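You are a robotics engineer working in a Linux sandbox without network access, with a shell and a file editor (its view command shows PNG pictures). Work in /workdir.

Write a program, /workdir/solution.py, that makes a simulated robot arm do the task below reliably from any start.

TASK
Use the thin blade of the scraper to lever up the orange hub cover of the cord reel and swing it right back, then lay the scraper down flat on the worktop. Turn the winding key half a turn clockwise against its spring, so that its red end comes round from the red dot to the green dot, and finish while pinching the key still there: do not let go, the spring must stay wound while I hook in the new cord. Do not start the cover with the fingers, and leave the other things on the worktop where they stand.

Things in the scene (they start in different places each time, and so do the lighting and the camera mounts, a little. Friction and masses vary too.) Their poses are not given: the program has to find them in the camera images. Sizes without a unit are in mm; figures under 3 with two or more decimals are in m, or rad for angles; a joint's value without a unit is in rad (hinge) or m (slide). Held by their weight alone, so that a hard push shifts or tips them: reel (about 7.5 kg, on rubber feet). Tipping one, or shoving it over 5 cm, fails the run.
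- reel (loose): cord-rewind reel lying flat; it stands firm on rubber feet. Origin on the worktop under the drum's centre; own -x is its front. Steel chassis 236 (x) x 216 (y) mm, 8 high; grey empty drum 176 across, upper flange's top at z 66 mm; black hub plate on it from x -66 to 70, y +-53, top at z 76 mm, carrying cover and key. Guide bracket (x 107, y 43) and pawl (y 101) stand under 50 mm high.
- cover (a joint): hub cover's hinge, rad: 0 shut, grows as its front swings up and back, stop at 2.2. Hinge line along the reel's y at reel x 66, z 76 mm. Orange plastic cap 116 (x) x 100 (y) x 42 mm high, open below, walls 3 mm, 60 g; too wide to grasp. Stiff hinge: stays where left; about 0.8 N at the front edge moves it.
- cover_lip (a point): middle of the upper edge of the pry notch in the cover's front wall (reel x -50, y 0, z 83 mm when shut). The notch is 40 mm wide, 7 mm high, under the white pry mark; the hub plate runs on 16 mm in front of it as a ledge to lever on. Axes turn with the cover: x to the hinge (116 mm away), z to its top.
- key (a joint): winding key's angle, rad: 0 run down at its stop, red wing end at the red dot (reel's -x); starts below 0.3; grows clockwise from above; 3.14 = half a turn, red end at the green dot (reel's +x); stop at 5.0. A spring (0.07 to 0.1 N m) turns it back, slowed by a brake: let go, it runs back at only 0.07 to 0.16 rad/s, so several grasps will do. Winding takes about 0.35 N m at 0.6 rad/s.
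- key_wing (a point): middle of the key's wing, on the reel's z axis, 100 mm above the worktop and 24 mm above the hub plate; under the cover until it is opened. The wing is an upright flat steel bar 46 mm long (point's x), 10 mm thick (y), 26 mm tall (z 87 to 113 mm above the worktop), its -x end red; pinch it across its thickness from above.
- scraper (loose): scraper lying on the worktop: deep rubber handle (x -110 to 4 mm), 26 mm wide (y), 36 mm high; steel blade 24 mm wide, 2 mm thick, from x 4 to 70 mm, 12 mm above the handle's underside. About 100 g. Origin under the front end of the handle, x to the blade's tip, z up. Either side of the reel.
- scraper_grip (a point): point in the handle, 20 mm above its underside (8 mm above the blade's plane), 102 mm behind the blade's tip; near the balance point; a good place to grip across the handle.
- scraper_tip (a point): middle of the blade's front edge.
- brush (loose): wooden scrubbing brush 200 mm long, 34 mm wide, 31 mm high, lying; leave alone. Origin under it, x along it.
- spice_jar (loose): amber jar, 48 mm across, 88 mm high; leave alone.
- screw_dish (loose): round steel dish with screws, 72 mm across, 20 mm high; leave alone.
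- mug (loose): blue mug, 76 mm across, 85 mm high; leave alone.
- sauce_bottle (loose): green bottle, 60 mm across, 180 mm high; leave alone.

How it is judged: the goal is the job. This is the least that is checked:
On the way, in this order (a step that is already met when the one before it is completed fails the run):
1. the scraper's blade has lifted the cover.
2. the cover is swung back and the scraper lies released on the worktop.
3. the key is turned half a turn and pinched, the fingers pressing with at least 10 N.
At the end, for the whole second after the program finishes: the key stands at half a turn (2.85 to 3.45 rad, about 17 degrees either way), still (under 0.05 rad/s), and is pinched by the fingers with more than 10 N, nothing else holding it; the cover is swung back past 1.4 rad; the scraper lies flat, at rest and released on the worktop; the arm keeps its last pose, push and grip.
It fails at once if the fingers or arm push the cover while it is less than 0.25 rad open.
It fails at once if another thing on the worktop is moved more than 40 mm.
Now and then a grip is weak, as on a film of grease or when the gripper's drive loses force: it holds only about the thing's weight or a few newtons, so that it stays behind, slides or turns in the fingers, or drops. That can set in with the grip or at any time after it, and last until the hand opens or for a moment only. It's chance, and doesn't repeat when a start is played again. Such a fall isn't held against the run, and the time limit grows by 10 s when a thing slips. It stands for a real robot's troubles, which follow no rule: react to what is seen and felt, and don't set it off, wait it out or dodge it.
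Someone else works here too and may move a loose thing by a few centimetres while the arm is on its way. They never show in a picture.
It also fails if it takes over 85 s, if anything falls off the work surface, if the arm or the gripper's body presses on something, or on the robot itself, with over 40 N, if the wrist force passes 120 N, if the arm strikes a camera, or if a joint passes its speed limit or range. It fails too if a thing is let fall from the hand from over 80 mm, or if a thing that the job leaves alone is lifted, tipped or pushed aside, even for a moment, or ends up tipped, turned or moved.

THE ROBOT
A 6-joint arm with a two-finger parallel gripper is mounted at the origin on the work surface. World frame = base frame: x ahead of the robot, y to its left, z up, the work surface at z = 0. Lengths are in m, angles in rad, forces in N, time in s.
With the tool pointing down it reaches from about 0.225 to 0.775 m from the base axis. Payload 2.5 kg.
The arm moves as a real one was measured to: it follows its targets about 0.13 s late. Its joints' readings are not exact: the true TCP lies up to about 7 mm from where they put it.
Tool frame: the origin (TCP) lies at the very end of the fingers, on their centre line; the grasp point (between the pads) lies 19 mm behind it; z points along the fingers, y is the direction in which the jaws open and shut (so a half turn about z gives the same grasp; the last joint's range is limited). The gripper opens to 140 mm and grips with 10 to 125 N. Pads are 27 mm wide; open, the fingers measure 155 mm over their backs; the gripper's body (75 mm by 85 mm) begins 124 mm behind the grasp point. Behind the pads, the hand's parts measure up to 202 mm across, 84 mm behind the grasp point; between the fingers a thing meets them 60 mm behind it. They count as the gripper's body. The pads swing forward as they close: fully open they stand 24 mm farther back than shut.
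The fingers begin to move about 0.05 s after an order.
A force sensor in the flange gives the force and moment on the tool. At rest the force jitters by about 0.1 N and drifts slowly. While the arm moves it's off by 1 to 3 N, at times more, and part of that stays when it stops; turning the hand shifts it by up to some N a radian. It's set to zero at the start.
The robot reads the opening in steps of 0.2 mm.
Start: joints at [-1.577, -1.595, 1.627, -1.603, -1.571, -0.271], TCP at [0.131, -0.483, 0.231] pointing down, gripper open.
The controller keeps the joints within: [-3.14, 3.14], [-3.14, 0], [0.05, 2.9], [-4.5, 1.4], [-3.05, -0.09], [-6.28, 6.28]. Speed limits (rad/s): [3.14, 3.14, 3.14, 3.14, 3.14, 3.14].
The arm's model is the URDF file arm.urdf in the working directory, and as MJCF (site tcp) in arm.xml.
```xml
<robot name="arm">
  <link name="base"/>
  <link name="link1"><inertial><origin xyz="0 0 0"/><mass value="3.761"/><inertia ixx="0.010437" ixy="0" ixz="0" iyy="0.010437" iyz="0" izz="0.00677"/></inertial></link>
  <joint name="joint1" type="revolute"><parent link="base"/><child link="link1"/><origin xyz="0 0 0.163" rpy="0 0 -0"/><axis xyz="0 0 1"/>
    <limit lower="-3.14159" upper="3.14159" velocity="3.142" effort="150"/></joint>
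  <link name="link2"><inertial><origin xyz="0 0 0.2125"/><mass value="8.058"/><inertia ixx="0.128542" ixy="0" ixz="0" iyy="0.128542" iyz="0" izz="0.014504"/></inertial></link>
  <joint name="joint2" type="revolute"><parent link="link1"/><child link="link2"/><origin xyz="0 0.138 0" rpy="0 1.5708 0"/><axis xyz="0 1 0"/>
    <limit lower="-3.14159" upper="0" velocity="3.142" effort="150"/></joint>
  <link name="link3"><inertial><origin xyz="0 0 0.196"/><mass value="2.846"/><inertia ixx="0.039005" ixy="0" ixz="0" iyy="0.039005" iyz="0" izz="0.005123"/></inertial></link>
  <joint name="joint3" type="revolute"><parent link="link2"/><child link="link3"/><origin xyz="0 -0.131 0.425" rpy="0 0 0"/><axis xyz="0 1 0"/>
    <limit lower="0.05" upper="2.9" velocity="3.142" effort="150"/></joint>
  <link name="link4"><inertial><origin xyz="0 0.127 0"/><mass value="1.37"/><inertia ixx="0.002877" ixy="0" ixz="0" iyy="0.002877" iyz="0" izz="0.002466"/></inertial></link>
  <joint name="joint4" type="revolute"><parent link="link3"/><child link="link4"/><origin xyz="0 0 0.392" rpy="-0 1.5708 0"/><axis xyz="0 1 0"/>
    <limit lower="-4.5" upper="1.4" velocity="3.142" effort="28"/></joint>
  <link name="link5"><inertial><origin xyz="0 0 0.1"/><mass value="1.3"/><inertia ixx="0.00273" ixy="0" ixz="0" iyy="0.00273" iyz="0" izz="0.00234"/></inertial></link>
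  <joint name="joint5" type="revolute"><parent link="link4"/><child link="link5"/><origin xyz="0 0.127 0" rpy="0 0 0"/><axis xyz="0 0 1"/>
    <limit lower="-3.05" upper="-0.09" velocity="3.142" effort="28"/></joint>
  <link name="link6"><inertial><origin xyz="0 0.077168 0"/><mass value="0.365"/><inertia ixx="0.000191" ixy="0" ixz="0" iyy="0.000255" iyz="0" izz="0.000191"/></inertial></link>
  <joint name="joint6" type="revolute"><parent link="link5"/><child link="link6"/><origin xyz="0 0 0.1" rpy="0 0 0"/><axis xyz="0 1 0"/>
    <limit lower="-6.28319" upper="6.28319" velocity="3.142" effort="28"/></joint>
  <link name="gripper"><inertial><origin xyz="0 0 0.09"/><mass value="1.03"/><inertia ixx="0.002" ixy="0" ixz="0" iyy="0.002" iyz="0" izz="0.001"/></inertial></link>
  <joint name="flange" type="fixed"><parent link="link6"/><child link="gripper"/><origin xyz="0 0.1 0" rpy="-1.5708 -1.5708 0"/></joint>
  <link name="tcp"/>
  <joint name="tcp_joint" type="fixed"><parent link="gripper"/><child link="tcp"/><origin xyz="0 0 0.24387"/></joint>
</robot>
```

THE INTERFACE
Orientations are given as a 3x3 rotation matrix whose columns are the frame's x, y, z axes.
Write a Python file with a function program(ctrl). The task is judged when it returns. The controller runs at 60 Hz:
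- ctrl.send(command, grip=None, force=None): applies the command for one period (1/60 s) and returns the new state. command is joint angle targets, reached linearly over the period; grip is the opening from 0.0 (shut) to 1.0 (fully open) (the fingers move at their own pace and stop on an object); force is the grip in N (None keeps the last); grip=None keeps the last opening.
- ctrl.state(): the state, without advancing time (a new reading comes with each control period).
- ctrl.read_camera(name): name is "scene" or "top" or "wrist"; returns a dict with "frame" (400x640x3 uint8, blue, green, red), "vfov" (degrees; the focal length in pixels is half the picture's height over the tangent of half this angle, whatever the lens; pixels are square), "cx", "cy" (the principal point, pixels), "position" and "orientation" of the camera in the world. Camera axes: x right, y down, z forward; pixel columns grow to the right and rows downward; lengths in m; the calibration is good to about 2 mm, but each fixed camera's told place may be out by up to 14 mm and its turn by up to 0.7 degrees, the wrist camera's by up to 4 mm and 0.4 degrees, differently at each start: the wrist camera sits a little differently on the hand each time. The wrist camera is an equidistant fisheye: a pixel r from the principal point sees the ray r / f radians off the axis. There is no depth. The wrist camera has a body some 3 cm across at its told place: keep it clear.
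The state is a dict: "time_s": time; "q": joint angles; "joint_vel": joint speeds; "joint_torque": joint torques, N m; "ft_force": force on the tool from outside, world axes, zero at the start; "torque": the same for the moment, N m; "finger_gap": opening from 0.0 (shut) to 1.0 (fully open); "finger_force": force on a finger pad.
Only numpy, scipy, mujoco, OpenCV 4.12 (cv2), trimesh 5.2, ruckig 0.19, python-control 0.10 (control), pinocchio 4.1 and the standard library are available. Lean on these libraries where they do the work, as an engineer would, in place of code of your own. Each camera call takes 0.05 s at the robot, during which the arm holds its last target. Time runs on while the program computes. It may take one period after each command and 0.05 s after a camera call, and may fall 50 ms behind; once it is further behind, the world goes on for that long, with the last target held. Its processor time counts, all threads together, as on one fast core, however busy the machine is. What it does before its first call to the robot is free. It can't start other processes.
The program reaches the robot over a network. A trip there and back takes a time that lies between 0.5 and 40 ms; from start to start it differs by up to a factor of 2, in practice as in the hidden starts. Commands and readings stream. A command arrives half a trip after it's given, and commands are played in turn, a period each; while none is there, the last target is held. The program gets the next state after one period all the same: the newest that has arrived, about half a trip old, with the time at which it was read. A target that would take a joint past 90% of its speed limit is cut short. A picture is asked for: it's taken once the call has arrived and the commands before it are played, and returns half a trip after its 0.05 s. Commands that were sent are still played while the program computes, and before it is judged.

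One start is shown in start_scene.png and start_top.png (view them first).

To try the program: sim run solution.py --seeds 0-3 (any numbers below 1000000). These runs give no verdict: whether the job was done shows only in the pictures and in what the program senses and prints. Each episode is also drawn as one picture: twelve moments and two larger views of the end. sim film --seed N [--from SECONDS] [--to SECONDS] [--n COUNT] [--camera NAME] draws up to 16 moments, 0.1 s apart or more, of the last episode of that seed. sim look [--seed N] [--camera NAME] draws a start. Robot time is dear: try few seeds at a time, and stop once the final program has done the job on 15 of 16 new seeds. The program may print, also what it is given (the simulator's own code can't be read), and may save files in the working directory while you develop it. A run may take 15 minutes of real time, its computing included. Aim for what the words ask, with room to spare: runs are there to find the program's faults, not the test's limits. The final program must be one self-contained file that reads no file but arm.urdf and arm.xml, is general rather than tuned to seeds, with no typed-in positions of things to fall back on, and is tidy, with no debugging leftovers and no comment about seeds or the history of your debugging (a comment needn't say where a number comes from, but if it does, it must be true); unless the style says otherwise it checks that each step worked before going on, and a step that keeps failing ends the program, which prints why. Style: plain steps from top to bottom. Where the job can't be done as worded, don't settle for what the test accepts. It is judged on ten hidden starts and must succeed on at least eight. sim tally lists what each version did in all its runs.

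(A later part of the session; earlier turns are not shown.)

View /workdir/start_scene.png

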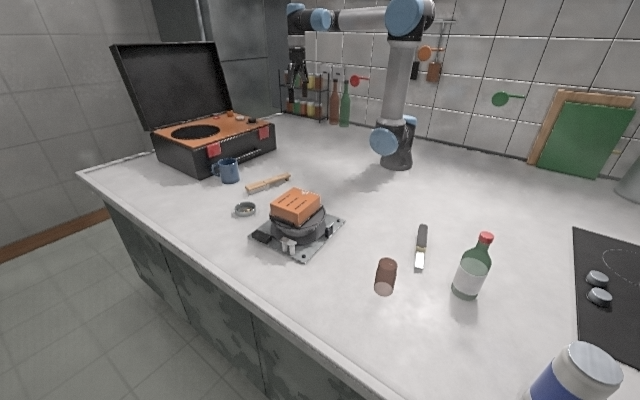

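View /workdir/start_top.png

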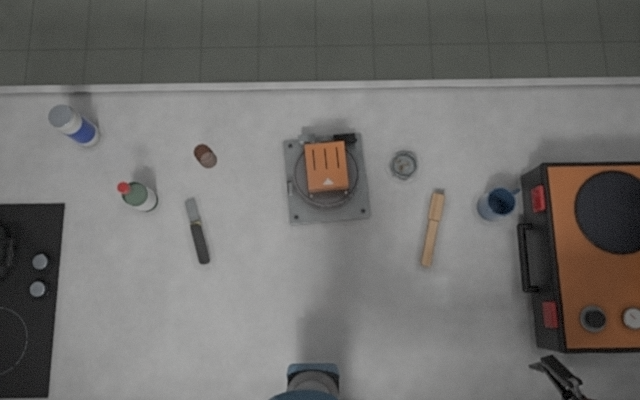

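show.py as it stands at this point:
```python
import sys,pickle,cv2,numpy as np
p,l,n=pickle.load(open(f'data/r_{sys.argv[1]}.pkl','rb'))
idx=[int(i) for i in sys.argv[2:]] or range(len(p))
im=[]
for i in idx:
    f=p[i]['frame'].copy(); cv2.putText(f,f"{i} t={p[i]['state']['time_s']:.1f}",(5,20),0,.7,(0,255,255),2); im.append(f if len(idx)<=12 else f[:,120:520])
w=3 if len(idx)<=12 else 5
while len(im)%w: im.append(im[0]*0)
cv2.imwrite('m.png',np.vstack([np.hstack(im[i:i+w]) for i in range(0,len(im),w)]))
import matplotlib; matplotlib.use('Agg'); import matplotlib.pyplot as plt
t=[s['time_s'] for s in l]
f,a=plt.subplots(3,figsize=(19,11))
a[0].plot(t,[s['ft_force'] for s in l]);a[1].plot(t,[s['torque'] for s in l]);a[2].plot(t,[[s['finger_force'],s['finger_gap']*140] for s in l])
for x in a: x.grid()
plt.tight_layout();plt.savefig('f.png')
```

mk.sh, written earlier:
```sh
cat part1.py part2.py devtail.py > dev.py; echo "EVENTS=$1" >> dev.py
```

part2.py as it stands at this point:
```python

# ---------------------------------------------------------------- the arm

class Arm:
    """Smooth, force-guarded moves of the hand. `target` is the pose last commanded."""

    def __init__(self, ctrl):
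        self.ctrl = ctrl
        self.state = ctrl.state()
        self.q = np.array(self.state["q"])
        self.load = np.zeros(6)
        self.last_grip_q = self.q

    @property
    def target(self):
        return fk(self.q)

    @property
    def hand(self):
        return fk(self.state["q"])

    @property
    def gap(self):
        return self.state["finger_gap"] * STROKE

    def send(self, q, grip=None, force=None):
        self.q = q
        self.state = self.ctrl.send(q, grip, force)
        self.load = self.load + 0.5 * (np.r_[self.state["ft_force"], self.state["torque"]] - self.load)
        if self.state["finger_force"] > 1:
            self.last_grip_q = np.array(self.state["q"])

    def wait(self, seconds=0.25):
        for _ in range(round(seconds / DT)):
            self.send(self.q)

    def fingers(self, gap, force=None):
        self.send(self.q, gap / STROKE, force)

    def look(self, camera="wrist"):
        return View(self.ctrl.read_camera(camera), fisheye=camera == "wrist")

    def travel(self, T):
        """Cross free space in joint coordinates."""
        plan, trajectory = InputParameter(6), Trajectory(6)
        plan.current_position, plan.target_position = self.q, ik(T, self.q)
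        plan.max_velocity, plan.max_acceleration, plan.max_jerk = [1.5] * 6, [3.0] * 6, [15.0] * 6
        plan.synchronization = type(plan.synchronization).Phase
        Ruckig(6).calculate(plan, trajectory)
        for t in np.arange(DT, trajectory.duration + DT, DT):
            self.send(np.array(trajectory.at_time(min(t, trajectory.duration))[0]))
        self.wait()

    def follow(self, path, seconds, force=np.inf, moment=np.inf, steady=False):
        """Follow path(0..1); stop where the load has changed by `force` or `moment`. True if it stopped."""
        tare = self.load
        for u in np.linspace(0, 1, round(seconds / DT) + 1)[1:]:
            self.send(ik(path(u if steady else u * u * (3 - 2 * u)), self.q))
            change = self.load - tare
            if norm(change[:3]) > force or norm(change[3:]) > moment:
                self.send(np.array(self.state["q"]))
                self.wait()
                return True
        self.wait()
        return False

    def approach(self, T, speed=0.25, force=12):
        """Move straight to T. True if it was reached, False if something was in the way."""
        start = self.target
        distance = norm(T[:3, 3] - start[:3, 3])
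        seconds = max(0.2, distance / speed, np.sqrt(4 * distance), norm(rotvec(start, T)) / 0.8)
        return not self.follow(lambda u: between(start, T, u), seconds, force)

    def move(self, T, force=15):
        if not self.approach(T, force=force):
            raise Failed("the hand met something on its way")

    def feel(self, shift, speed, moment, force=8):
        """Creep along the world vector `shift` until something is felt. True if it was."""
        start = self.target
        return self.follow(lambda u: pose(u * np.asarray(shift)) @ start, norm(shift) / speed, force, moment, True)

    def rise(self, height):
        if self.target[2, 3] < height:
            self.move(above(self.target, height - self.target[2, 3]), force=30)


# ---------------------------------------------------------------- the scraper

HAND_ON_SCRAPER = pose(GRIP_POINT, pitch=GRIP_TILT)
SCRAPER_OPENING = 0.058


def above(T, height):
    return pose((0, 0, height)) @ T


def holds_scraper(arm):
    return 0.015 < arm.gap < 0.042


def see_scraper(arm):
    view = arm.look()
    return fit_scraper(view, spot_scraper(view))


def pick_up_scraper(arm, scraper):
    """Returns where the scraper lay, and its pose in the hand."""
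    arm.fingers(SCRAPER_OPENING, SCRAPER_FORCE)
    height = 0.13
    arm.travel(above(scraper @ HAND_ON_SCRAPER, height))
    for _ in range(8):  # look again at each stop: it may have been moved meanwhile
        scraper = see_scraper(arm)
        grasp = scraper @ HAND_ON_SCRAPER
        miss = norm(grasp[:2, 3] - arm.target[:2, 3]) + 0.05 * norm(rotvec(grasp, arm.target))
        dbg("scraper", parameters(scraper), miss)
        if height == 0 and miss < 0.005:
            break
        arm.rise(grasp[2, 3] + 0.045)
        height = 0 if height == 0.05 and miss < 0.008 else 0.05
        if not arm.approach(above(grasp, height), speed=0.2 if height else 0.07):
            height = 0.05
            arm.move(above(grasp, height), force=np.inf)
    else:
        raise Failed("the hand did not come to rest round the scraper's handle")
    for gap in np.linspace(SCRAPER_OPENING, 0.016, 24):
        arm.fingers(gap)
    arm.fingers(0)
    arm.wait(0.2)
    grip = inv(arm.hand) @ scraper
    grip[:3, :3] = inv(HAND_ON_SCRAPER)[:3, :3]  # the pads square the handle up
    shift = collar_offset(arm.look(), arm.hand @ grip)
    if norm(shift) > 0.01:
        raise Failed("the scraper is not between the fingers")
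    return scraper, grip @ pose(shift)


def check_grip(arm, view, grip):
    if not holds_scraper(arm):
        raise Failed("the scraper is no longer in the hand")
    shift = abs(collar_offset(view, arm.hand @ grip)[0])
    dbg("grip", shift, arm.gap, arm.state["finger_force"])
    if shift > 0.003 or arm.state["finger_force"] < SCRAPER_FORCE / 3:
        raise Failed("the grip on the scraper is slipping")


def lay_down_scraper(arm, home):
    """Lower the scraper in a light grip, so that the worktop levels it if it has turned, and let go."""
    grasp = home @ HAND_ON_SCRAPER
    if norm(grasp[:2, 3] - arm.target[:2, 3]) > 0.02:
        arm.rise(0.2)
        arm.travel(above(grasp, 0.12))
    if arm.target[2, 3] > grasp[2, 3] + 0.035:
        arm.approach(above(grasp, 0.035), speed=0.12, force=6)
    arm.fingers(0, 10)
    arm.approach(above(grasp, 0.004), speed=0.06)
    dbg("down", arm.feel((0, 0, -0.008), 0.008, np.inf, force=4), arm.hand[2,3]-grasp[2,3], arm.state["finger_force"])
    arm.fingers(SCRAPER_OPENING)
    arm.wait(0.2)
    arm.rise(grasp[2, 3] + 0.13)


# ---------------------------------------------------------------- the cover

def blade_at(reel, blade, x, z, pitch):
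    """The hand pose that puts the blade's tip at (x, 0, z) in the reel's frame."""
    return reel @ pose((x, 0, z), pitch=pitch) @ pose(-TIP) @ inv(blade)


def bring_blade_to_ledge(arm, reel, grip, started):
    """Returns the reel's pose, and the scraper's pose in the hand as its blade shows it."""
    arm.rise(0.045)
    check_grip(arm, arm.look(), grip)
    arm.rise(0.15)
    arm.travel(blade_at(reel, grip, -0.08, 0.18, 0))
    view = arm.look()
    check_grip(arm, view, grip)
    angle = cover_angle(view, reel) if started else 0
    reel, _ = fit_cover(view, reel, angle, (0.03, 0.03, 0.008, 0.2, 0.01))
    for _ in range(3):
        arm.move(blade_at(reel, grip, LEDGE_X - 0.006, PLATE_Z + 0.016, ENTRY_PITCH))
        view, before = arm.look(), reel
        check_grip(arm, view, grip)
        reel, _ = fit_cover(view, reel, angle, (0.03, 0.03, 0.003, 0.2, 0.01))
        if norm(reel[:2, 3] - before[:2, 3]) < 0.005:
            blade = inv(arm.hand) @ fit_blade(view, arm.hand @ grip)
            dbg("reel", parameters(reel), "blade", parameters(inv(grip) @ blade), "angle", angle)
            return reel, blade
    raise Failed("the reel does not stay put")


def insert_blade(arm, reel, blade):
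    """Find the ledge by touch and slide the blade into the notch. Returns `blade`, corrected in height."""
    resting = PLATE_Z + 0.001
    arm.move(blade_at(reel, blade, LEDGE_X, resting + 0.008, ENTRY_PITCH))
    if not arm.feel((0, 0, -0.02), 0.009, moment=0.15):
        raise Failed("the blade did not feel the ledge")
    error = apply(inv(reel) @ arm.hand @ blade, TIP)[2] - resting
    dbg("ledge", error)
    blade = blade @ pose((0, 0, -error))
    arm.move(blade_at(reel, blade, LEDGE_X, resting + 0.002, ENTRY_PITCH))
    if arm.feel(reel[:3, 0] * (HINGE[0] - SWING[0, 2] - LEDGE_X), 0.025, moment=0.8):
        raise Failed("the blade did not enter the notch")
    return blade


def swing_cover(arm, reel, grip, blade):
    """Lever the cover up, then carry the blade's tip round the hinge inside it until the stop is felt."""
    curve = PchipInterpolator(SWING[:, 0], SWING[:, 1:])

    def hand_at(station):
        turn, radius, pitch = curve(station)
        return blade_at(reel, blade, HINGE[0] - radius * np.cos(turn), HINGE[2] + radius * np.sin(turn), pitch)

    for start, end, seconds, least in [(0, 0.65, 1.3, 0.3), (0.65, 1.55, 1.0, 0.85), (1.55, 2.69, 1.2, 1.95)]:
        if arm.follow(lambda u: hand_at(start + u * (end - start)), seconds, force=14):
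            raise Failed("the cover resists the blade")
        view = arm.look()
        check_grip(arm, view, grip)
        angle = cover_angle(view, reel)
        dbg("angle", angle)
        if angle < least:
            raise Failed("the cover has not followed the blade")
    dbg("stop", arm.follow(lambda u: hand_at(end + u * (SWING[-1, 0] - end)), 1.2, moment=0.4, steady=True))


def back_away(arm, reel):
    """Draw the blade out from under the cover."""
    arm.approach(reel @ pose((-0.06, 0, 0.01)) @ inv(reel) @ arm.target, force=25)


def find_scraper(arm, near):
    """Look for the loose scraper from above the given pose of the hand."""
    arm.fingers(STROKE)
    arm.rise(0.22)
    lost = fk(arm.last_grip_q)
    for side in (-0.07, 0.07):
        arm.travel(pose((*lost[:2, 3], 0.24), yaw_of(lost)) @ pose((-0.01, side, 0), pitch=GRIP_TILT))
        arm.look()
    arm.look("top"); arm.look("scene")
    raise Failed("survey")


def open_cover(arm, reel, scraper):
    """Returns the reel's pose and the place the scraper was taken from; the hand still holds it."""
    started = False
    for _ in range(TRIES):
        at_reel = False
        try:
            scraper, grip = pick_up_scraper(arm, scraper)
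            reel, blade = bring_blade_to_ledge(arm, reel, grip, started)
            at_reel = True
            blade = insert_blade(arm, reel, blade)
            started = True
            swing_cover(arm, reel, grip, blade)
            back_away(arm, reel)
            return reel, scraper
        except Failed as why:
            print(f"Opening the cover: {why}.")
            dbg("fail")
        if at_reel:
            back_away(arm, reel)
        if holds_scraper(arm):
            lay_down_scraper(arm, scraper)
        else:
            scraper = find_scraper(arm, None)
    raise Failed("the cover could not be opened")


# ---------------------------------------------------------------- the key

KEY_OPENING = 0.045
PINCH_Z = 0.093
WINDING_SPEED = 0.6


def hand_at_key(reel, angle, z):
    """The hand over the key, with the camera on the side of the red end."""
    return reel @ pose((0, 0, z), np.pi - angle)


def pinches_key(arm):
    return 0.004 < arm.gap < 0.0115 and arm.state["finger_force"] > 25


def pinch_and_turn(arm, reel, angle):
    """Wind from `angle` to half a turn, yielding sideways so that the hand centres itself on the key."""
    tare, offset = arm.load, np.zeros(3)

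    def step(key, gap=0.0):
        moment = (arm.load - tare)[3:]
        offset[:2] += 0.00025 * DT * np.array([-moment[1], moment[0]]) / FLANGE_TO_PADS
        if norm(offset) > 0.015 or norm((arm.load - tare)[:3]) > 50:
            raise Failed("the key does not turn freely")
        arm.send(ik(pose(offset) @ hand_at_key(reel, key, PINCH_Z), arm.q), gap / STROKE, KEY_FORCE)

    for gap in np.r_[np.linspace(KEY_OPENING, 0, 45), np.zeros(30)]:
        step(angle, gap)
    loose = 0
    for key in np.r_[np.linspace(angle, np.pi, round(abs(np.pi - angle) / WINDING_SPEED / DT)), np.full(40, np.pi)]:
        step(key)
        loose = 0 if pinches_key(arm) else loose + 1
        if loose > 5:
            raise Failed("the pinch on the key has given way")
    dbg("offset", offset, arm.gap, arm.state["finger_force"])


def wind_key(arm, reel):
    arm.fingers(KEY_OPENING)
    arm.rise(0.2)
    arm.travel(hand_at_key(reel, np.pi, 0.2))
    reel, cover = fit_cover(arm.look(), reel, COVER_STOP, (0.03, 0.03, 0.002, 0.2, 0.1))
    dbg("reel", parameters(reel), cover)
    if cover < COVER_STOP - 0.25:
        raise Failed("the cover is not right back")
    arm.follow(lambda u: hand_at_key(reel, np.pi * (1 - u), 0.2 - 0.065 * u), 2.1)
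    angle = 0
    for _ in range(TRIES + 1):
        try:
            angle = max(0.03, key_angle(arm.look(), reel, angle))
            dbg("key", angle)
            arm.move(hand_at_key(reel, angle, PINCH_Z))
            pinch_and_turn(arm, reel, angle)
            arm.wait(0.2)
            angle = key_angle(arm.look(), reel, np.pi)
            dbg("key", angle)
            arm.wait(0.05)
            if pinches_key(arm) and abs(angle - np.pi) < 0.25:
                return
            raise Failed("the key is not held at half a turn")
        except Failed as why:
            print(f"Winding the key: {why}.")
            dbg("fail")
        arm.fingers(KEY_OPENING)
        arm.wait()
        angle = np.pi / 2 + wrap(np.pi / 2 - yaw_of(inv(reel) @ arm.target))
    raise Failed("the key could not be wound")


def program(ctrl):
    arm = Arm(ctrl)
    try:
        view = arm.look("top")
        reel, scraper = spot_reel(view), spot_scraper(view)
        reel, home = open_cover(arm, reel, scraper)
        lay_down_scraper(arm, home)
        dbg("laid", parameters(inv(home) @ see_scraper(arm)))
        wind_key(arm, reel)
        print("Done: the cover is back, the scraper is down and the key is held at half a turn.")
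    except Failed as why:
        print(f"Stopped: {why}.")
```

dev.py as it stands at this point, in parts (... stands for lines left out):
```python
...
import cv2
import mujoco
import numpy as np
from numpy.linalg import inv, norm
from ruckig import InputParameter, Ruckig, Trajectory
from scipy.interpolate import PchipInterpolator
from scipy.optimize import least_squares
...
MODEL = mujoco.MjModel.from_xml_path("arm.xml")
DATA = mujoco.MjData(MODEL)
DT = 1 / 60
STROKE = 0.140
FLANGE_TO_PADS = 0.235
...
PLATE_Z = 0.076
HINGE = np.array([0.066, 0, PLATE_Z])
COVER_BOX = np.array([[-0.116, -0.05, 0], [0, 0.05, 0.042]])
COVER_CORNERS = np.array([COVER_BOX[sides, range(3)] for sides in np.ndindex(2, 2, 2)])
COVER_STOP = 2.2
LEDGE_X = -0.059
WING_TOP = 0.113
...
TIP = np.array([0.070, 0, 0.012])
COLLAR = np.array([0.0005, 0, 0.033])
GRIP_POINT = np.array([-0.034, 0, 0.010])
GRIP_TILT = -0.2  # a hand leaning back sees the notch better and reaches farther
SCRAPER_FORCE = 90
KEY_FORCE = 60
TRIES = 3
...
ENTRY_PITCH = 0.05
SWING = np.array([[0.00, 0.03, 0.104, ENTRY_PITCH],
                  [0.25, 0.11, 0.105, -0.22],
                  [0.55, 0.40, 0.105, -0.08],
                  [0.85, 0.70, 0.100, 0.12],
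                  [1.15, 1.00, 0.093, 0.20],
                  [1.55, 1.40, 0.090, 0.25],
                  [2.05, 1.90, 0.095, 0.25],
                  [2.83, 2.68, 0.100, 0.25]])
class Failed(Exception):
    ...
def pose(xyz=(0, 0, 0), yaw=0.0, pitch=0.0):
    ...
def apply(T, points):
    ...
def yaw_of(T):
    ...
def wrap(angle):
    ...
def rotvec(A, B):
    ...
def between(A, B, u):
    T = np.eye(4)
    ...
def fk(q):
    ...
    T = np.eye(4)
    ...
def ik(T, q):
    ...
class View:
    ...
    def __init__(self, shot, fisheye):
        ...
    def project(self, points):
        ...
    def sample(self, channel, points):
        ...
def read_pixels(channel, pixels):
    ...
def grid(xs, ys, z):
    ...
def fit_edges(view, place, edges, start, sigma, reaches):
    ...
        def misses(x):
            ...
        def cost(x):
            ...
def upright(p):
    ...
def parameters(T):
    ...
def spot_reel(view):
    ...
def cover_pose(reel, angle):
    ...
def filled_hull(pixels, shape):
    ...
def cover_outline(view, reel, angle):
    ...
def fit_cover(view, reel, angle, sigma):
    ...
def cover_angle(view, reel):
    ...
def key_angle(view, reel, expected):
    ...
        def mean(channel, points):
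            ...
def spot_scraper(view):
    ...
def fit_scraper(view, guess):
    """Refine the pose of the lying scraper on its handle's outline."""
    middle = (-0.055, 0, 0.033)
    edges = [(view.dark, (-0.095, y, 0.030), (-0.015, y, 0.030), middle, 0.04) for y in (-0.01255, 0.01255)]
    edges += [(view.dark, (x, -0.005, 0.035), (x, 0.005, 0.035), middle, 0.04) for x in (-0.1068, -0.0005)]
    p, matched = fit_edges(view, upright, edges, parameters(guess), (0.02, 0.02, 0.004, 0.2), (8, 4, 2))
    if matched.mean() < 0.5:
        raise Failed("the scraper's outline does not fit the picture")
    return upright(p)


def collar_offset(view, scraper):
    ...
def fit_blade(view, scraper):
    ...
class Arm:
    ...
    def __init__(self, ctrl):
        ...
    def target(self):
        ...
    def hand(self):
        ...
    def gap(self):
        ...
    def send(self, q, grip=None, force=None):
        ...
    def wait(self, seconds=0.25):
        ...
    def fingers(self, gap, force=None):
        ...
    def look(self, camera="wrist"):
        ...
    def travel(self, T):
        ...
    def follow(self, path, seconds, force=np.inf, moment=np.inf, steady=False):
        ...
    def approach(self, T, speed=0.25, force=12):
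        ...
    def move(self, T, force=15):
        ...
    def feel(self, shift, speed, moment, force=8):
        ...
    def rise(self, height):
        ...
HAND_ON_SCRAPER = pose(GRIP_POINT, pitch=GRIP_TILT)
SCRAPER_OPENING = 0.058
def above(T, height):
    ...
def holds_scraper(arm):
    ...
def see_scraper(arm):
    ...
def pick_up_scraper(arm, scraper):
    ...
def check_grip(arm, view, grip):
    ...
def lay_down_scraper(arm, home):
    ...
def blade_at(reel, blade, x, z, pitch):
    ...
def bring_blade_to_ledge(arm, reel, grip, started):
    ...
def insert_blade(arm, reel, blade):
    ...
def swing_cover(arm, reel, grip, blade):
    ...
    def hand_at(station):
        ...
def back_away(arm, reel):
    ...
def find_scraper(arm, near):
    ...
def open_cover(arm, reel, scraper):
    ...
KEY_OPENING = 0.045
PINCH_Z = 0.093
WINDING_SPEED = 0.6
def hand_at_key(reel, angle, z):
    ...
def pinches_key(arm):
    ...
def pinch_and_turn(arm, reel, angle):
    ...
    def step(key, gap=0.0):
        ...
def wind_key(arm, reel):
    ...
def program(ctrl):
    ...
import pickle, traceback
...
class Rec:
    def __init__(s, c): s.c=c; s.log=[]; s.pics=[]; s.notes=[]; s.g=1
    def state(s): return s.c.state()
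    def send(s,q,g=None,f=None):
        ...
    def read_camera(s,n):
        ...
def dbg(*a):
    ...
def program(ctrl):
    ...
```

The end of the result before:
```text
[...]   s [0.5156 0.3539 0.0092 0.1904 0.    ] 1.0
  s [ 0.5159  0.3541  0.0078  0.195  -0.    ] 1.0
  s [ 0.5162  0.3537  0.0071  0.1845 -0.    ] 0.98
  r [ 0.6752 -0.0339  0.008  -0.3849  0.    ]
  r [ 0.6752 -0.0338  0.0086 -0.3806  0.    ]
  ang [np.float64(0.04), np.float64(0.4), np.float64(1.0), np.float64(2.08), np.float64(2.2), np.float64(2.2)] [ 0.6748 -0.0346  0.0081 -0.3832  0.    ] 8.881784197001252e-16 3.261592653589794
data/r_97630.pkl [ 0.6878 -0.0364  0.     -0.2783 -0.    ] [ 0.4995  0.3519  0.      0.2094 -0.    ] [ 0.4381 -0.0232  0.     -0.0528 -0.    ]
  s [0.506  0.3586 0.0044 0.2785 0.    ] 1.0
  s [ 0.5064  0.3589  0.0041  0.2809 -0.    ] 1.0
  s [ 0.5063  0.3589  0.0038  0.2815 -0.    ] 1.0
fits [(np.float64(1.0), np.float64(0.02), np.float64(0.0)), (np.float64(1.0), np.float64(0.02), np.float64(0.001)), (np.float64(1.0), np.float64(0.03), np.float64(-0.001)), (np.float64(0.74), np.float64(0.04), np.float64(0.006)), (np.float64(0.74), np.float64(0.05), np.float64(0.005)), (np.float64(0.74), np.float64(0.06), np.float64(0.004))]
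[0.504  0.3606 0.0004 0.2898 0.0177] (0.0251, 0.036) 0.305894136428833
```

```bash
cd /workdir; cat > part2.py <<'E'

# ---------------------------------------------------------------- the arm

class Arm:
    """Smooth, force-guarded moves of the hand. While `watch` is set, a move fails as soon as watch(arm) is false."""

    def __init__(self, ctrl):
        self.ctrl = ctrl
        self.state = ctrl.state()
        self.q = np.array(self.state["q"])
        self.last_grip_q = self.q
        self.load = np.zeros(6)
        self.watch = None

    @property
    def target(self):
        return fk(self.q)

    @property
    def hand(self):
        return fk(self.state["q"])

    @property
    def gap(self):
        return self.state["finger_gap"] * STROKE

    @property
    def squeeze(self):
        return self.state["finger_force"]

    def send(self, q, gap=None, force=None):
        self.q = q
        self.state = self.ctrl.send(q, None if gap is None else gap / STROKE, force)
        self.load = (self.load + np.r_[self.state["ft_force"], self.state["torque"]]) / 2
        if self.squeeze > 0.5:
            self.last_grip_q = np.array(self.state["q"])

    def wait(self, seconds=0.25):
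        for _ in range(round(seconds / DT)):
            self.send(self.q)

    def fingers(self, gap, force=None):
        self.send(self.q, gap, force)

    def look(self, camera="wrist"):
        return View(self.ctrl.read_camera(camera), fisheye=camera == "wrist")

    def halt(self):
        """Stop where the arm is now, which is short of its last target."""
        self.send(np.array(self.state["q"]))
        self.wait()

    def travel(self, T):
        """Cross free space in joint coordinates."""
        goal = ik(T, self.q)
        goal[5] = wrap(goal[5])
        plan, trajectory = InputParameter(6), Trajectory(6)
        plan.current_position, plan.target_position = self.q, goal
        plan.max_velocity, plan.max_acceleration, plan.max_jerk = [1.5] * 6, [3.0] * 6, [15.0] * 6
        plan.synchronization = Synchronization.Phase
        Ruckig(6).calculate(plan, trajectory)
        for t in np.arange(DT, trajectory.duration + DT, DT):
            self.send(np.array(trajectory.at_time(min(t, trajectory.duration))[0]))
        self.wait()

    def follow(self, path, seconds, force=np.inf, moment=np.inf, eased=True):
        """Follow path(0..1), but halt if the load changes by `force` or `moment`. True if it did."""
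        tare = self.load
        for u in np.r_[np.linspace(0, 1, round(seconds / DT) + 1)[1:], np.ones(13)]:
            self.send(ik(path(u * u * (3 - 2 * u) if eased else u), self.q))
            if self.watch and not self.watch(self):
                self.halt()
                raise Failed("the grip has given way")
            if norm((self.load - tare)[:3]) > force or norm((self.load - tare)[3:]) > moment:
                self.halt()
                return True
        return False

    def approach(self, T, speed=0.25, force=12):
        """Move straight to T. True if it was reached, False if something was in the way."""
        start = self.target
        distance = norm(T[:3, 3] - start[:3, 3])
        seconds = max(0.2, distance / speed, np.sqrt(4 * distance), norm(rotvec(start, T)) / 0.8)
        return not self.follow(lambda u: between(start, T, u), seconds, force)

    def move(self, T, speed=0.25, force=20):
        if not self.approach(T, speed, force):
            raise Failed("the hand met something on its way")

    def feel(self, shift, speed, force=8, moment=np.inf):
        """Creep along the world vector `shift` until something is felt. True if it was."""
        start = self.target
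        return self.follow(lambda u: pose(u * np.asarray(shift)) @ start, norm(shift) / speed, force, moment, False)

    def rise(self, height):
        if self.target[2, 3] < height - 0.001:
            self.move(above(self.target, height - self.target[2, 3]), force=40)


# ---------------------------------------------------------------- the scraper

def holds_scraper(arm):
    return 0.015 < arm.gap < 0.042 and arm.squeeze > 0.3


def grips_scraper_firmly(arm):
    return holds_scraper(arm) and arm.squeeze > SCRAPER_FORCE / 3


def grasp_scraper(arm, scraper, section, hold):
    """Close the fingers with the hand at `hold` in the scraper's frame. Returns the pose the scraper had."""
    arm.watch = None
    arm.fingers(SCRAPER_OPENING, SCRAPER_FORCE)
    standoff = 0.13
    arm.travel(scraper @ hold @ pose((0, 0, standoff)))
    for _ in range(8):  # look again at each stop: it may have been moved meanwhile
        view = arm.look()
        scraper, matched = fit_scraper([view], spot_scraper(view, scraper, 0.12), section)
        if matched < 0.45:
            raise Failed("the scraper's outline does not fit the picture")
        off_line = inv(scraper @ hold) @ arm.target
        miss = norm(off_line[:2, 3]) + 0.05 * abs(yaw_of(off_line))
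        dbg("scraper", scraper[:3, 3], yaw_of(scraper), matched, miss)
        if standoff == 0 and miss < 0.005:
            break
        if standoff == 0:
            arm.move(arm.target @ pose((0, 0, 0.05)))
        standoff = 0 if standoff == 0.05 and miss < 0.008 else 0.05
        if not arm.approach(scraper @ hold @ pose((0, 0, standoff)), speed=0.2 if standoff else 0.06):
            arm.move(arm.target @ pose((0, 0, 0.04)), force=np.inf)
            standoff = 0.13
    else:
        raise Failed("the hand did not come to rest round the scraper's handle")
    for gap in np.linspace(SCRAPER_OPENING, 0.016, 24):
        arm.fingers(gap)
    arm.fingers(0)
    arm.wait(0.2)
    arm.watch = grips_scraper_firmly
    return scraper


def measure_grip(arm, hold):
    """The scraper's pose in the hand as the wrist camera sees it."""
    shift = collar_offset(arm.look(), arm.hand @ inv(hold))
    if norm(shift) > 0.012:
        raise Failed("the scraper is not between the fingers")
    return inv(hold) @ pose(shift)


def look_at_grip(arm, grip):
    """Take a picture, and check in it that the scraper has kept its place in the hand."""
    view = arm.look()
    shift = collar_offset(view, arm.hand @ grip)[0]
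    dbg("grip", shift, arm.gap, arm.squeeze)
    if abs(shift) > 0.003:
        raise Failed("the scraper has shifted in the fingers")
    return view


def loosen(arm):
    """Ease the fingers until the scraper can turn between them."""
    for gap in np.arange(arm.gap, arm.gap + 0.005, 0.00008):
        if arm.squeeze < 20:
            break
        arm.fingers(gap)


def lay_down_scraper(arm, reel, parking, hold):
    """Draw the scraper back from the reel, set it on the worktop and let go."""
    arm.watch = holds_scraper
    held = arm.target @ inv(hold)
    if norm(held[:2, 3] - reel[:2, 3]) > 0.22 and held[2, 3] < parking[2, 3] + 0.025 and abs(pitch_of(held)) < 0.1:
        down = pose((*held[:2, 3], parking[2, 3]), yaw_of(held)) @ hold
    else:
        down = parking @ hold
        arm.approach(pose(pose(yaw=yaw_of(held))[:3, :3] @ [-0.07, 0, 0.015]) @ arm.target, speed=0.12, force=15)
        if norm(arm.target[:2, 3] - reel[:2, 3]) < 0.17:
            arm.rise(0.18)
        arm.move(above(down, np.clip(arm.target[2, 3] - down[2, 3], 0.04, 0.15)))
    for height, speed in [(0.035, 0.15), (0.006, 0.05)]:
        if arm.target[2, 3] > down[2, 3] + height and not arm.approach(above(down, height), speed, force=7):
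            loosen(arm)  # it has turned in the fingers: let the worktop level it
            arm.approach(above(down, height), speed=0.04, force=20)
    arm.feel((0, 0, -0.015), 0.01, force=4)
    dbg("down", arm.hand[2, 3] - down[2, 3])
    arm.watch = None
    arm.fingers(SCRAPER_OPENING)
    arm.wait(0.2)


def lies_on_worktop(scraper, reel, worktop_z):
    handle = apply(inv(reel) @ scraper, [(x, 0, 0) for x in HANDLE_ENDS])
    off_the_reel = np.all(np.any(np.abs(handle[:, :2]) > CHASSIS_HALF + 0.015, axis=1))
    return off_the_reel and abs(pitch_of(scraper)) < 0.1 and abs(scraper[2, 3] - worktop_z) < 0.012


def find_scraper(arm, reel, worktop_z):
    """The pose and section of the scraper, which is somewhere under the place where it left the hand."""
    arm.watch = None
    left = fk(arm.last_grip_q)
    below = pose((*left[:2, 3], worktop_z), yaw_of(left))
    arm.fingers(SCRAPER_OPENING)
    arm.rise(0.15)
    if left[2, 3] < 0.05:
        view = arm.look()
        scraper, matched = fit_scraper([view], spot_scraper(view, below, 0.2), UPRIGHT)
        dbg("laid", scraper[:3, 3], matched)
        if matched > 0.8 and lies_on_worktop(scraper, reel, worktop_z):
            return scraper, UPRIGHT
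    arm.rise(0.24)
    arm.fingers(STROKE)
    views = []
    for side in (-0.06, 0.06):
        arm.travel(below @ pose((-0.02, side, 0.24), pitch=GRIP_TILT))
        views.append(arm.look())
    return locate_fallen_scraper(views, below)


def put_scraper_away(arm, reel, parking, hold):
    """Leave the scraper lying on the worktop, be it in the hand now or fallen. Returns its pose and section."""
    for _ in range(TRIES):
        try:
            if holds_scraper(arm):
                lay_down_scraper(arm, reel, parking, hold)
            scraper, section = find_scraper(arm, reel, parking[2, 3])
            dbg("found", scraper[:3, 3], yaw_of(scraper), pitch_of(scraper), section)
            if lies_on_worktop(scraper, reel, parking[2, 3]):
                return scraper, section
            print("The scraper has fallen against something; fetching it.")
            lean = np.clip(pitch_of(scraper) + GRIP_TILT, -0.4, 0.2)
            hold = pose((-0.055, 0, section[1] / 3), pitch=lean - pitch_of(scraper))
            grasp_scraper(arm, scraper, section, hold)
        except Failed as why:
            print(f"Putting the scraper down: {why}.")
            dbg("fail")
    raise Failed("the scraper could not be laid on the worktop")


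# ---------------------------------------------------------------- the cover

def blade_at(reel, grip, x, z, pitch):
    """The hand pose that puts the blade's tip at (x, 0, z) in the reel's frame."""
    return reel @ pose((x, 0, z), pitch=pitch) @ pose(-TIP) @ inv(grip)


def blade_in_swing(reel, grip, station, back=0.0):
    turn, radius, pitch = SWING_CURVE(station)
    return blade_at(reel, grip, HINGE[0] - radius * np.cos(turn) - back, HINGE[2] + radius * np.sin(turn), pitch)


def aim_at_ledge(arm, reel, grip, angle):
    """Bring the blade over the ledge. Returns the reel's pose and the grip as the blade itself shows it."""
    arm.move(blade_at(reel, grip, -0.09, 0.16, 0))
    reel, _ = fit_cover(look_at_grip(arm, grip), reel, angle, (0.03, 0.03, 0.008, 0.2, 0.01))
    for _ in range(TRIES):
        arm.move(blade_at(reel, grip, LEDGE_X - 0.006, PLATE_Z + 0.016, ENTRY_PITCH))
        view, before = look_at_grip(arm, grip), reel
        reel, _ = fit_cover(view, reel, angle, (0.03, 0.03, 0.003, 0.2, 0.01))
        if norm(reel[:2, 3] - before[:2, 3]) < 0.005:
            dbg("reel", reel[:3, 3], yaw_of(reel), "blade", (inv(arm.hand @ grip) @ fit_blade(view, arm.hand @ grip))[:2, 3])
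            return reel, inv(arm.hand) @ fit_blade(view, arm.hand @ grip)
    raise Failed("the reel does not stay put")


def enter_notch(arm, reel, blade):
    """Find the ledge by touch and slide the blade into the notch. Returns the grip, corrected in height."""
    resting = PLATE_Z + 0.001
    arm.move(blade_at(reel, blade, LEDGE_X, resting + 0.006, ENTRY_PITCH), force=8)
    if not arm.feel((0, 0, -0.014), 0.009, moment=0.15):
        raise Failed("the blade did not feel the ledge")
    error = apply(inv(reel) @ arm.hand @ blade, TIP)[2] - resting
    dbg("ledge", error)
    blade = blade @ pose((0, 0, -error))
    arm.move(blade_at(reel, blade, LEDGE_X, resting + 0.002, ENTRY_PITCH))
    if arm.feel(blade_in_swing(reel, blade, 0)[:3, 3] - arm.target[:3, 3], 0.025, moment=0.8):
        raise Failed("the blade did not enter the notch")
    return blade


def enter_open_cover(arm, reel, grip, angle):
    """Put the blade under the lip of a cover that already stands open. Returns the station reached."""
    station = np.interp(angle - 0.15, SWING[:, 1], SWING[:, 0])
    outside = blade_in_swing(reel, grip, station, back=0.05)
    arm.move(blade_at(reel, grip, -0.12, apply(outside @ grip, TIP)[2], 0))
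    arm.move(outside)
    look_at_grip(arm, grip)
    arm.move(blade_in_swing(reel, grip, station), speed=0.06, force=8)
    return station


def swing_cover(arm, reel, grip, blade, station):
    """Lever the cover up, then carry the blade's tip round the hinge inside it until the stop is felt."""
    def run_to(end):
        return lambda u: blade_in_swing(reel, blade, station + u * (end - station))

    for end, least in SWING_CHECKS:
        if end > station:
            if arm.follow(run_to(end), 1.2, force=14):
                raise Failed("the cover resists the blade")
            station = end
            angle = cover_angle(look_at_grip(arm, grip), reel)
            dbg("angle", angle)
            if angle < least:
                raise Failed("the cover has not followed the blade")
    if not arm.follow(run_to(SWING[-1, 0]), 1.2, moment=0.4, eased=False):
        raise Failed("the cover's stop was not felt")
    dbg("stop")


def lookout(reel, u=0.0):
    """The hand high over the reel; as u goes to 1 it comes down and round to face the key's red end."""
    return reel @ pose((-0.02 * (1 - u), 0, 0.23 - 0.095 * u), np.pi * u, GRIP_TILT * (1 - u))


def inspect_cover(arm, reel, swung):
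    """With the hand empty, measure the reel's pose and the cover's angle from above."""
    arm.travel(lookout(reel))
    view = arm.look()
    if swung:
        return fit_cover(view, reel, COVER_STOP, (0.03, 0.03, 0.002, 0.2, 0.02))
    return fit_cover(view, reel, cover_angle(view, reel), (0.01, 0.01, 0.001, 0.1, 0.1))


def open_cover(arm, reel, scraper, parking):
    """Swing the cover back with the scraper and lay the scraper down. Returns the reel's pose."""
    hold = pose(GRIP_POINT, pitch=GRIP_TILT)
    angle = 0.0
    for _ in range(TRIES):
        touched = swung = False
        try:
            scraper = grasp_scraper(arm, scraper, UPRIGHT, hold)
            parking = above(parking, scraper[2, 3] - parking[2, 3])
            grip = measure_grip(arm, hold)
            arm.move(above(arm.target, 0.016))
            arm.move(above(parking @ hold, 0.016), speed=0.2)
            if angle < 0.3:
                reel, blade = aim_at_ledge(arm, reel, grip, angle)
                touched = True
                blade, station = enter_notch(arm, reel, blade), 0.0
            else:
                touched = True
                blade, station = grip, enter_open_cover(arm, reel, grip, angle)
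            swing_cover(arm, reel, grip, blade, station)
            swung = True
        except Failed as why:
            print(f"Opening the cover: {why}.")
            dbg("fail")
        scraper, section = put_scraper_away(arm, reel, parking, hold)
        if touched:
            reel, angle = inspect_cover(arm, reel, swung)
            dbg("inspect", reel[:3, 3], yaw_of(reel), angle)
        if angle > COVER_STOP - 0.12:
            if section == ON_ITS_SIDE:
                print("The scraper has fallen on its side and is left so on the worktop.")
            return reel
        if section == ON_ITS_SIDE:
            raise Failed("the scraper has fallen on its side, and its blade cannot be used so")
    raise Failed("the cover could not be opened")


# ---------------------------------------------------------------- the key

def hand_on_key(reel, angle):
    """The hand round the key's wing, with the camera on the side of the red end."""
    return reel @ pose((0, 0, PINCH_Z), np.pi - angle)


def pinches_key(arm):
    return 0.004 < arm.gap < 0.0115 and arm.squeeze > 25


def pinch_and_turn(arm, reel, angle):
    """Wind from `angle` to half a turn, yielding sideways so that the hand centres itself on the key."""
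    tare, offset = arm.load, np.zeros(3)

    def step(key, gap=0.0):
        change = arm.load - tare
        offset[:2] += 0.00025 * DT * np.array([-change[4], change[3]]) / FLANGE_TO_PADS
        if norm(offset) > 0.02 or norm(change[:3]) > 60:
            raise Failed("the key does not turn freely")
        arm.send(ik(pose(offset) @ hand_on_key(reel, key), arm.q), gap, KEY_FORCE)

    for gap in np.r_[np.linspace(KEY_OPENING, 0, 45), np.zeros(25)]:
        step(angle, gap)
    loose = 0
    for key in np.r_[np.linspace(angle, np.pi, round(abs(np.pi - angle) / WINDING_SPEED / DT)), np.full(40, np.pi)]:
        step(key)
        loose = 0 if pinches_key(arm) else loose + 1
        if loose > 5:
            raise Failed("the pinch has given way")
    dbg("offset", offset, arm.gap, arm.squeeze)


def wind_key(arm, reel):
    """Turn the key to the green dot and keep it pinched there."""
    arm.fingers(KEY_OPENING)
    if arm.follow(lambda u: lookout(reel, u), 2.2, force=35):
        raise Failed("the hand met something over the reel")
    for _ in range(TRIES):
        try:
            in_hand = np.pi / 2 + wrap(np.pi / 2 - yaw_of(inv(reel) @ arm.target))
            angle = max(0.03, key_angle(arm.look(), reel, in_hand))
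            dbg("key", angle)
            arm.move(hand_on_key(reel, angle), speed=0.07, force=12)
            pinch_and_turn(arm, reel, angle)
            angle = key_angle(arm.look(), reel, np.pi)
            dbg("key", angle)
            arm.wait(0.1)
            if not pinches_key(arm) or abs(angle - np.pi) > 0.5:
                raise Failed("the red end is not held at the green dot")
            return
        except Failed as why:
            print(f"Winding the key: {why}.")
            dbg("fail")
        arm.fingers(KEY_OPENING)
        arm.wait()
        arm.rise(reel[2, 3] + WING_TOP + 0.01)
    raise Failed("the key could not be wound")


# ---------------------------------------------------------------- the job

def survey(arm):
    """The rough poses of the reel and the scraper, and a place to lay the scraper, from the top camera."""
    for _ in range(TRIES):
        view = arm.look("top")
        try:
            reel, scraper = spot_reel(view), spot_scraper(view, pose((0.5, 0, 0)), 0.5)
            return reel, scraper, choose_parking(view, reel, scraper)
        except Failed as why:
            print(f"Surveying the worktop: {why}.")
    raise Failed("the reel and the scraper were not both found")


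def program(ctrl):
    arm = Arm(ctrl)
    try:
        reel, scraper, parking = survey(arm)
        reel = open_cover(arm, reel, scraper, parking)
        wind_key(arm, reel)
        print("Done: the cover is back, the scraper is down and the key is held at half a turn.")
    except Failed as why:
        print(f"Stopped: {why}.")
E
sh mk.sh '[["ledge",0,0.9,.5,29],["key",0,4,.4,16]]'; sim run dev.py --seeds 9
```

```text
seed 9: ran (64.67 s, 0.38 s of it while the program computed)
  peaks (forces smoothed over 0.04 s; joint_speed as a share of its limit): {'wrist_N': 25.08, 'joint_speed': 0.64}; upsets: ['scraper was moved 22 mm at 1.4 s']
  printed:
    [1.9 p1] scraper [ 0.5114 -0.3112  0.0097] 0.3423 1.0 0.0404
    [2.7 p2] scraper [ 0.5104 -0.3117  0.0079] 0.3383 1.0 0.0016
    [3.9 p3] scraper [ 0.5111 -0.3119  0.0075] 0.3326 0.8542 0.0008
    [8.0 p5] grip 0.0001 0.0217 88.0616
    [8.7 p6] grip 0.0 0.0217 87.9747
    [8.7 p6] reel [ 0.6938 -0.0335  0.0079] 0.2269 blade [-0.0014  0.0001]
    [10.3 p6] ledge 0.0009
    Opening the cover: the grip has given way.
    [11.6 p6] fail
    staged fault over 11.6
    [15.2 p8] fits [(np.float64(0.99), np.float64(-0.35), np.float64(0.047)), (np.float64(0.99), np.float64(-0.36), np.float64(0.047)), (np.float64(0.72), np.float64(0.43), np.float64(-0.011)), (np.float64(0.71), np.float64(-0.17), np.float64(0.014)), (np.float64(0.72), np.float64(-0.16), np.float64(0.014)), (np.float64(0.55), np.float64(0.35), np.float64(-0.013))]
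    [15.2 p8] found [ 0.5824 -0.0634  0.0469] 0.2518 -0.3518 (0.0251, 0.036)
    The scraper has fallen against something; fetching it.
    [16.7 p9] scraper [ 0.5798 -0.0634  0.0465] 0.2484 1.0 0.0028
    [17.6 p10] scraper [ 0.5803 -0.0633  0.0453] 0.243 1.0 0.0006
    [18.7 p11] scraper [ 0.5808 -0.0635  0.0441] 0.2359 0.9167 0.0004
    [23.3 p11] down -0.0002
    [24.5 p12] laid [ 0.4523 -0.0203  0.0094] 1.0
    [24.5 p12] found [ 0.4523 -0.0203  0.0094] -0.0733 -0.0 (0.0251, 0.036)
    [26.0 p13] inspect [ 0.6933 -0.0347  0.0083] 0.2273 0.0202
    [27.7 p14] scraper [ 0.4504 -0.0205  0.0087] -0.0782 1.0 0.0022
    [28.5 p15] scraper [ 0.451  -0.02    0.0071] -0.0718 1.0 0.0006
    [29.7 p16] scraper [ 0.4515 -0.0205  0.0066] -0.0851 1.0 0.0011
    [32.4 p18] grip 0.0002 0.0217 87.986
    [33.2 p19] grip 0.0002 0.0217 87.9545
    [33.2 p19] reel [ 0.6936 -0.0335  0.0068] 0.2264 blade [-0.001  -0.0002]
    [34.7 p19] ledge 0.0012
    [37.6 p20] grip 0.0001 0.0217 87.9917
    [37.6 p20] angle 0.4
    [39.1 p21] grip -0.0003 0.0217 87.9621
    [39.1 p21] angle 1.0
    [40.6 p22] grip -0.0001 0.0217 88.0079
    [40.6 p22] angle 2.16
    [41.6 p22] stop
    [46.7 p22] down 0.001
    [47.9 p23] laid [ 0.4512 -0.0181  0.0087] 1.0
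    [47.9 p23] found [ 0.4512 -0.0181  0.0087] -0.0453 -0.0 (0.0251, 0.036)
    [49.5 p24] inspect [ 0.6955 -0.0344  0.0073] 0.2304 2.1736
    [52.0 p25] key 0.03
    Winding the key: the pinch has given way.
    [56.2 p25] fail
    staged fault over 56.2
    [57.1 p26] key 1.0647
    [63.1 p26] offset [-0.0062  0.0011  0.    ] 0.0069 57.6937
    [63.1 p27] key 3.2216
    Done: the cover is back, the scraper is down and the key is held at half a turn.
    tag 26118
seed 9 drawn, picture: /workdir/pics/film_15_9.png
1 run
```

View /workdir/pics/film_15_9.png

```bash
cd /workdir; python3 show.py 26118 0
sh mk.sh '[["angle",0,0.6,.5,29]]'; sim run dev.py --seeds 11 | grep -v 'scraper \[\|grip '
sh mk.sh '[["angle",1,0.6,3,25.65]]'; sim run dev.py --seeds 12| grep -v 'scraper \[\|] grip '
```

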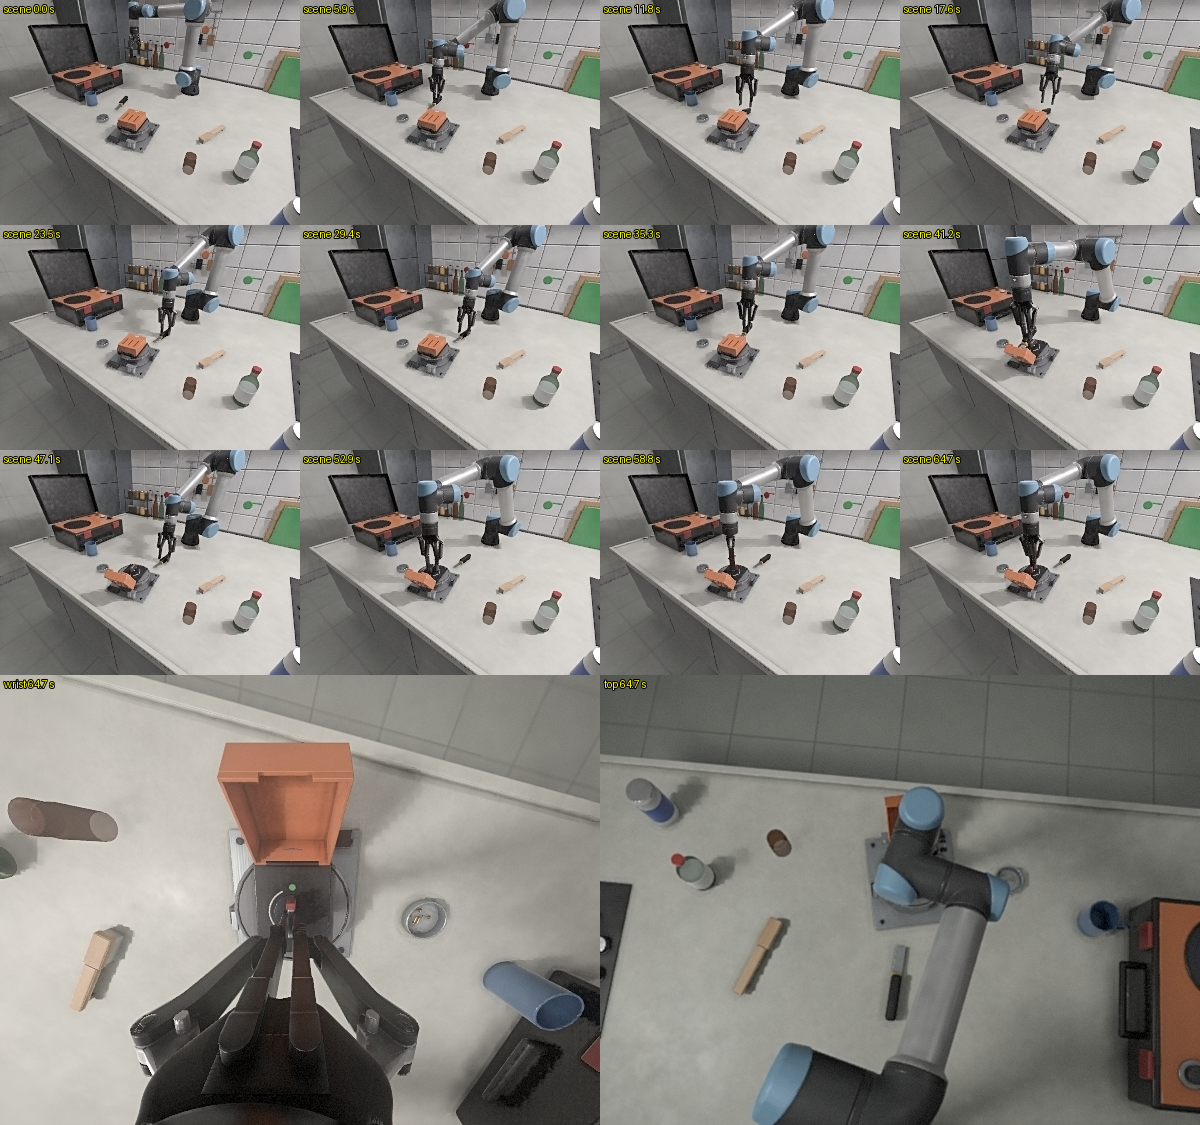

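```text
seed 11: ran (67.66 s, 0.25 s of it while the program computed)
  peaks (forces smoothed over 0.04 s; joint_speed as a share of its limit): {'wrist_N': 25.3, 'joint_speed': 0.66}
  printed:
    [4.6 p4] fail
    [5.8 p4] down -0.0072
    [7.0 p5] laid [ 0.479  -0.3021  0.0075] 1.0
    [7.0 p5] found [ 0.479  -0.3021  0.0075] -0.2886 0.0 (0.0251, 0.036)
    [14.7 p11] reel [ 0.6389 -0.0027  0.0054] -0.3708 blade [-0.0009  0.0004]
    [16.4 p11] ledge -0.0008
    [19.3 p12] angle 0.4
    [20.3 p12] fail
    staged fault over 20.3
    [23.3 p14] fits [(np.float64(0.86), np.float64(-0.8), np.float64(0.087)), (np.float64(0.61), np.float64(-0.72), np.float64(0.067)), (np.float64(0.39), np.float64(-0.01), np.float64(0.02)), (np.float64(0.82), np.float64(-0.74), np.float64(0.062)), (np.float64(0.46), np.float64(-0.43), np.float64(0.042)), (np.float64(0.39), np.float64(-0.25), np.float64(0.031))]
    [23.3 p14] found [0.5916 0.0503 0.0867] -0.2354 -0.8013 (0.0251, 0.036)
    The scraper has fallen against something; fetching it.
    [33.2 p18] down -0.0082
    [34.4 p19] laid [ 0.3798 -0.0012  0.0098] 1.0
    [34.4 p19] found [ 0.3798 -0.0012  0.0098] 0.0028 -0.0 (0.0251, 0.036)
    [35.7 p20] inspect [ 0.6374 -0.004   0.0048] -0.3747 0.6786
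    [45.2 p26] angle 1.0
    [46.7 p27] angle 2.16
    [47.7 p27] stop
    [53.0 p27] down 0.0006
    [54.2 p28] laid [ 0.3722 -0.0018  0.0053] 1.0
    [54.2 p28] found [ 0.3722 -0.0018  0.0053] 0.0014 0.0 (0.0251, 0.036)
    [55.7 p29] inspect [ 0.6388 -0.0052  0.0035] -0.3697 2.1763
    [58.2 p30] key 0.03
    [66.1 p30] offset [0.0028 0.0025 0.    ] 0.0071 59.6637
    [66.1 p31] key 3.2216
    Done: the cover is back, the scraper is down and the key is held at half a turn.
    tag 97976
seed 11 drawn, picture: /workdir/pics/film_16_11.png
1 run
seed 12: ran (56.39 s, 0.15 s of it while the program computed)
  peaks (forces smoothed over 0.04 s; joint_speed as a share of its limit): {'wrist_N': 23.11, 'joint_speed': 0.66}
  printed:
    [9.6 p6] reel [0.6518 0.0611 0.009 ] -0.2525 blade [-0.0007  0.0011]
    [11.2 p6] ledge 0.0003
    [14.1 p7] angle 0.4
    [15.5 p8] angle 1.0
    Opening the cover: the grip has given way.
    [16.5 p8] fail
    staged fault over 19.1
    [21.4 p8] down -0.0007
    [22.6 p9] laid [0.3968 0.0448 0.0093] 1.0
    [22.6 p9] found [0.3968 0.0448 0.0093] 0.1126 -0.0 (0.0251, 0.036)
    [24.1 p10] inspect [0.6538 0.0596 0.0099] -0.2533 1.4533
    [33.9 p16] angle 1.48
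    [35.4 p17] angle 2.12
    [36.4 p17] stop
    [41.7 p17] down 0.0007
    [42.8 p18] laid [0.3973 0.0448 0.0097] 1.0
    [42.8 p18] found [0.3973 0.0448 0.0097] 0.1133 -0.0 (0.0251, 0.036)
    [44.4 p19] inspect [0.6517 0.06   0.0089] -0.2531 2.1836
    [46.9 p20] key 0.03
    [54.8 p20] offset [-0.0043  0.0008  0.    ] 0.0067 58.7773
    [54.8 p21] key 3.2616
    Done: the cover is back, the scraper is down and the key is held at half a turn.
    tag 69056
seed 12 drawn, picture: /workdir/pics/film_17_12.png
1 run
```

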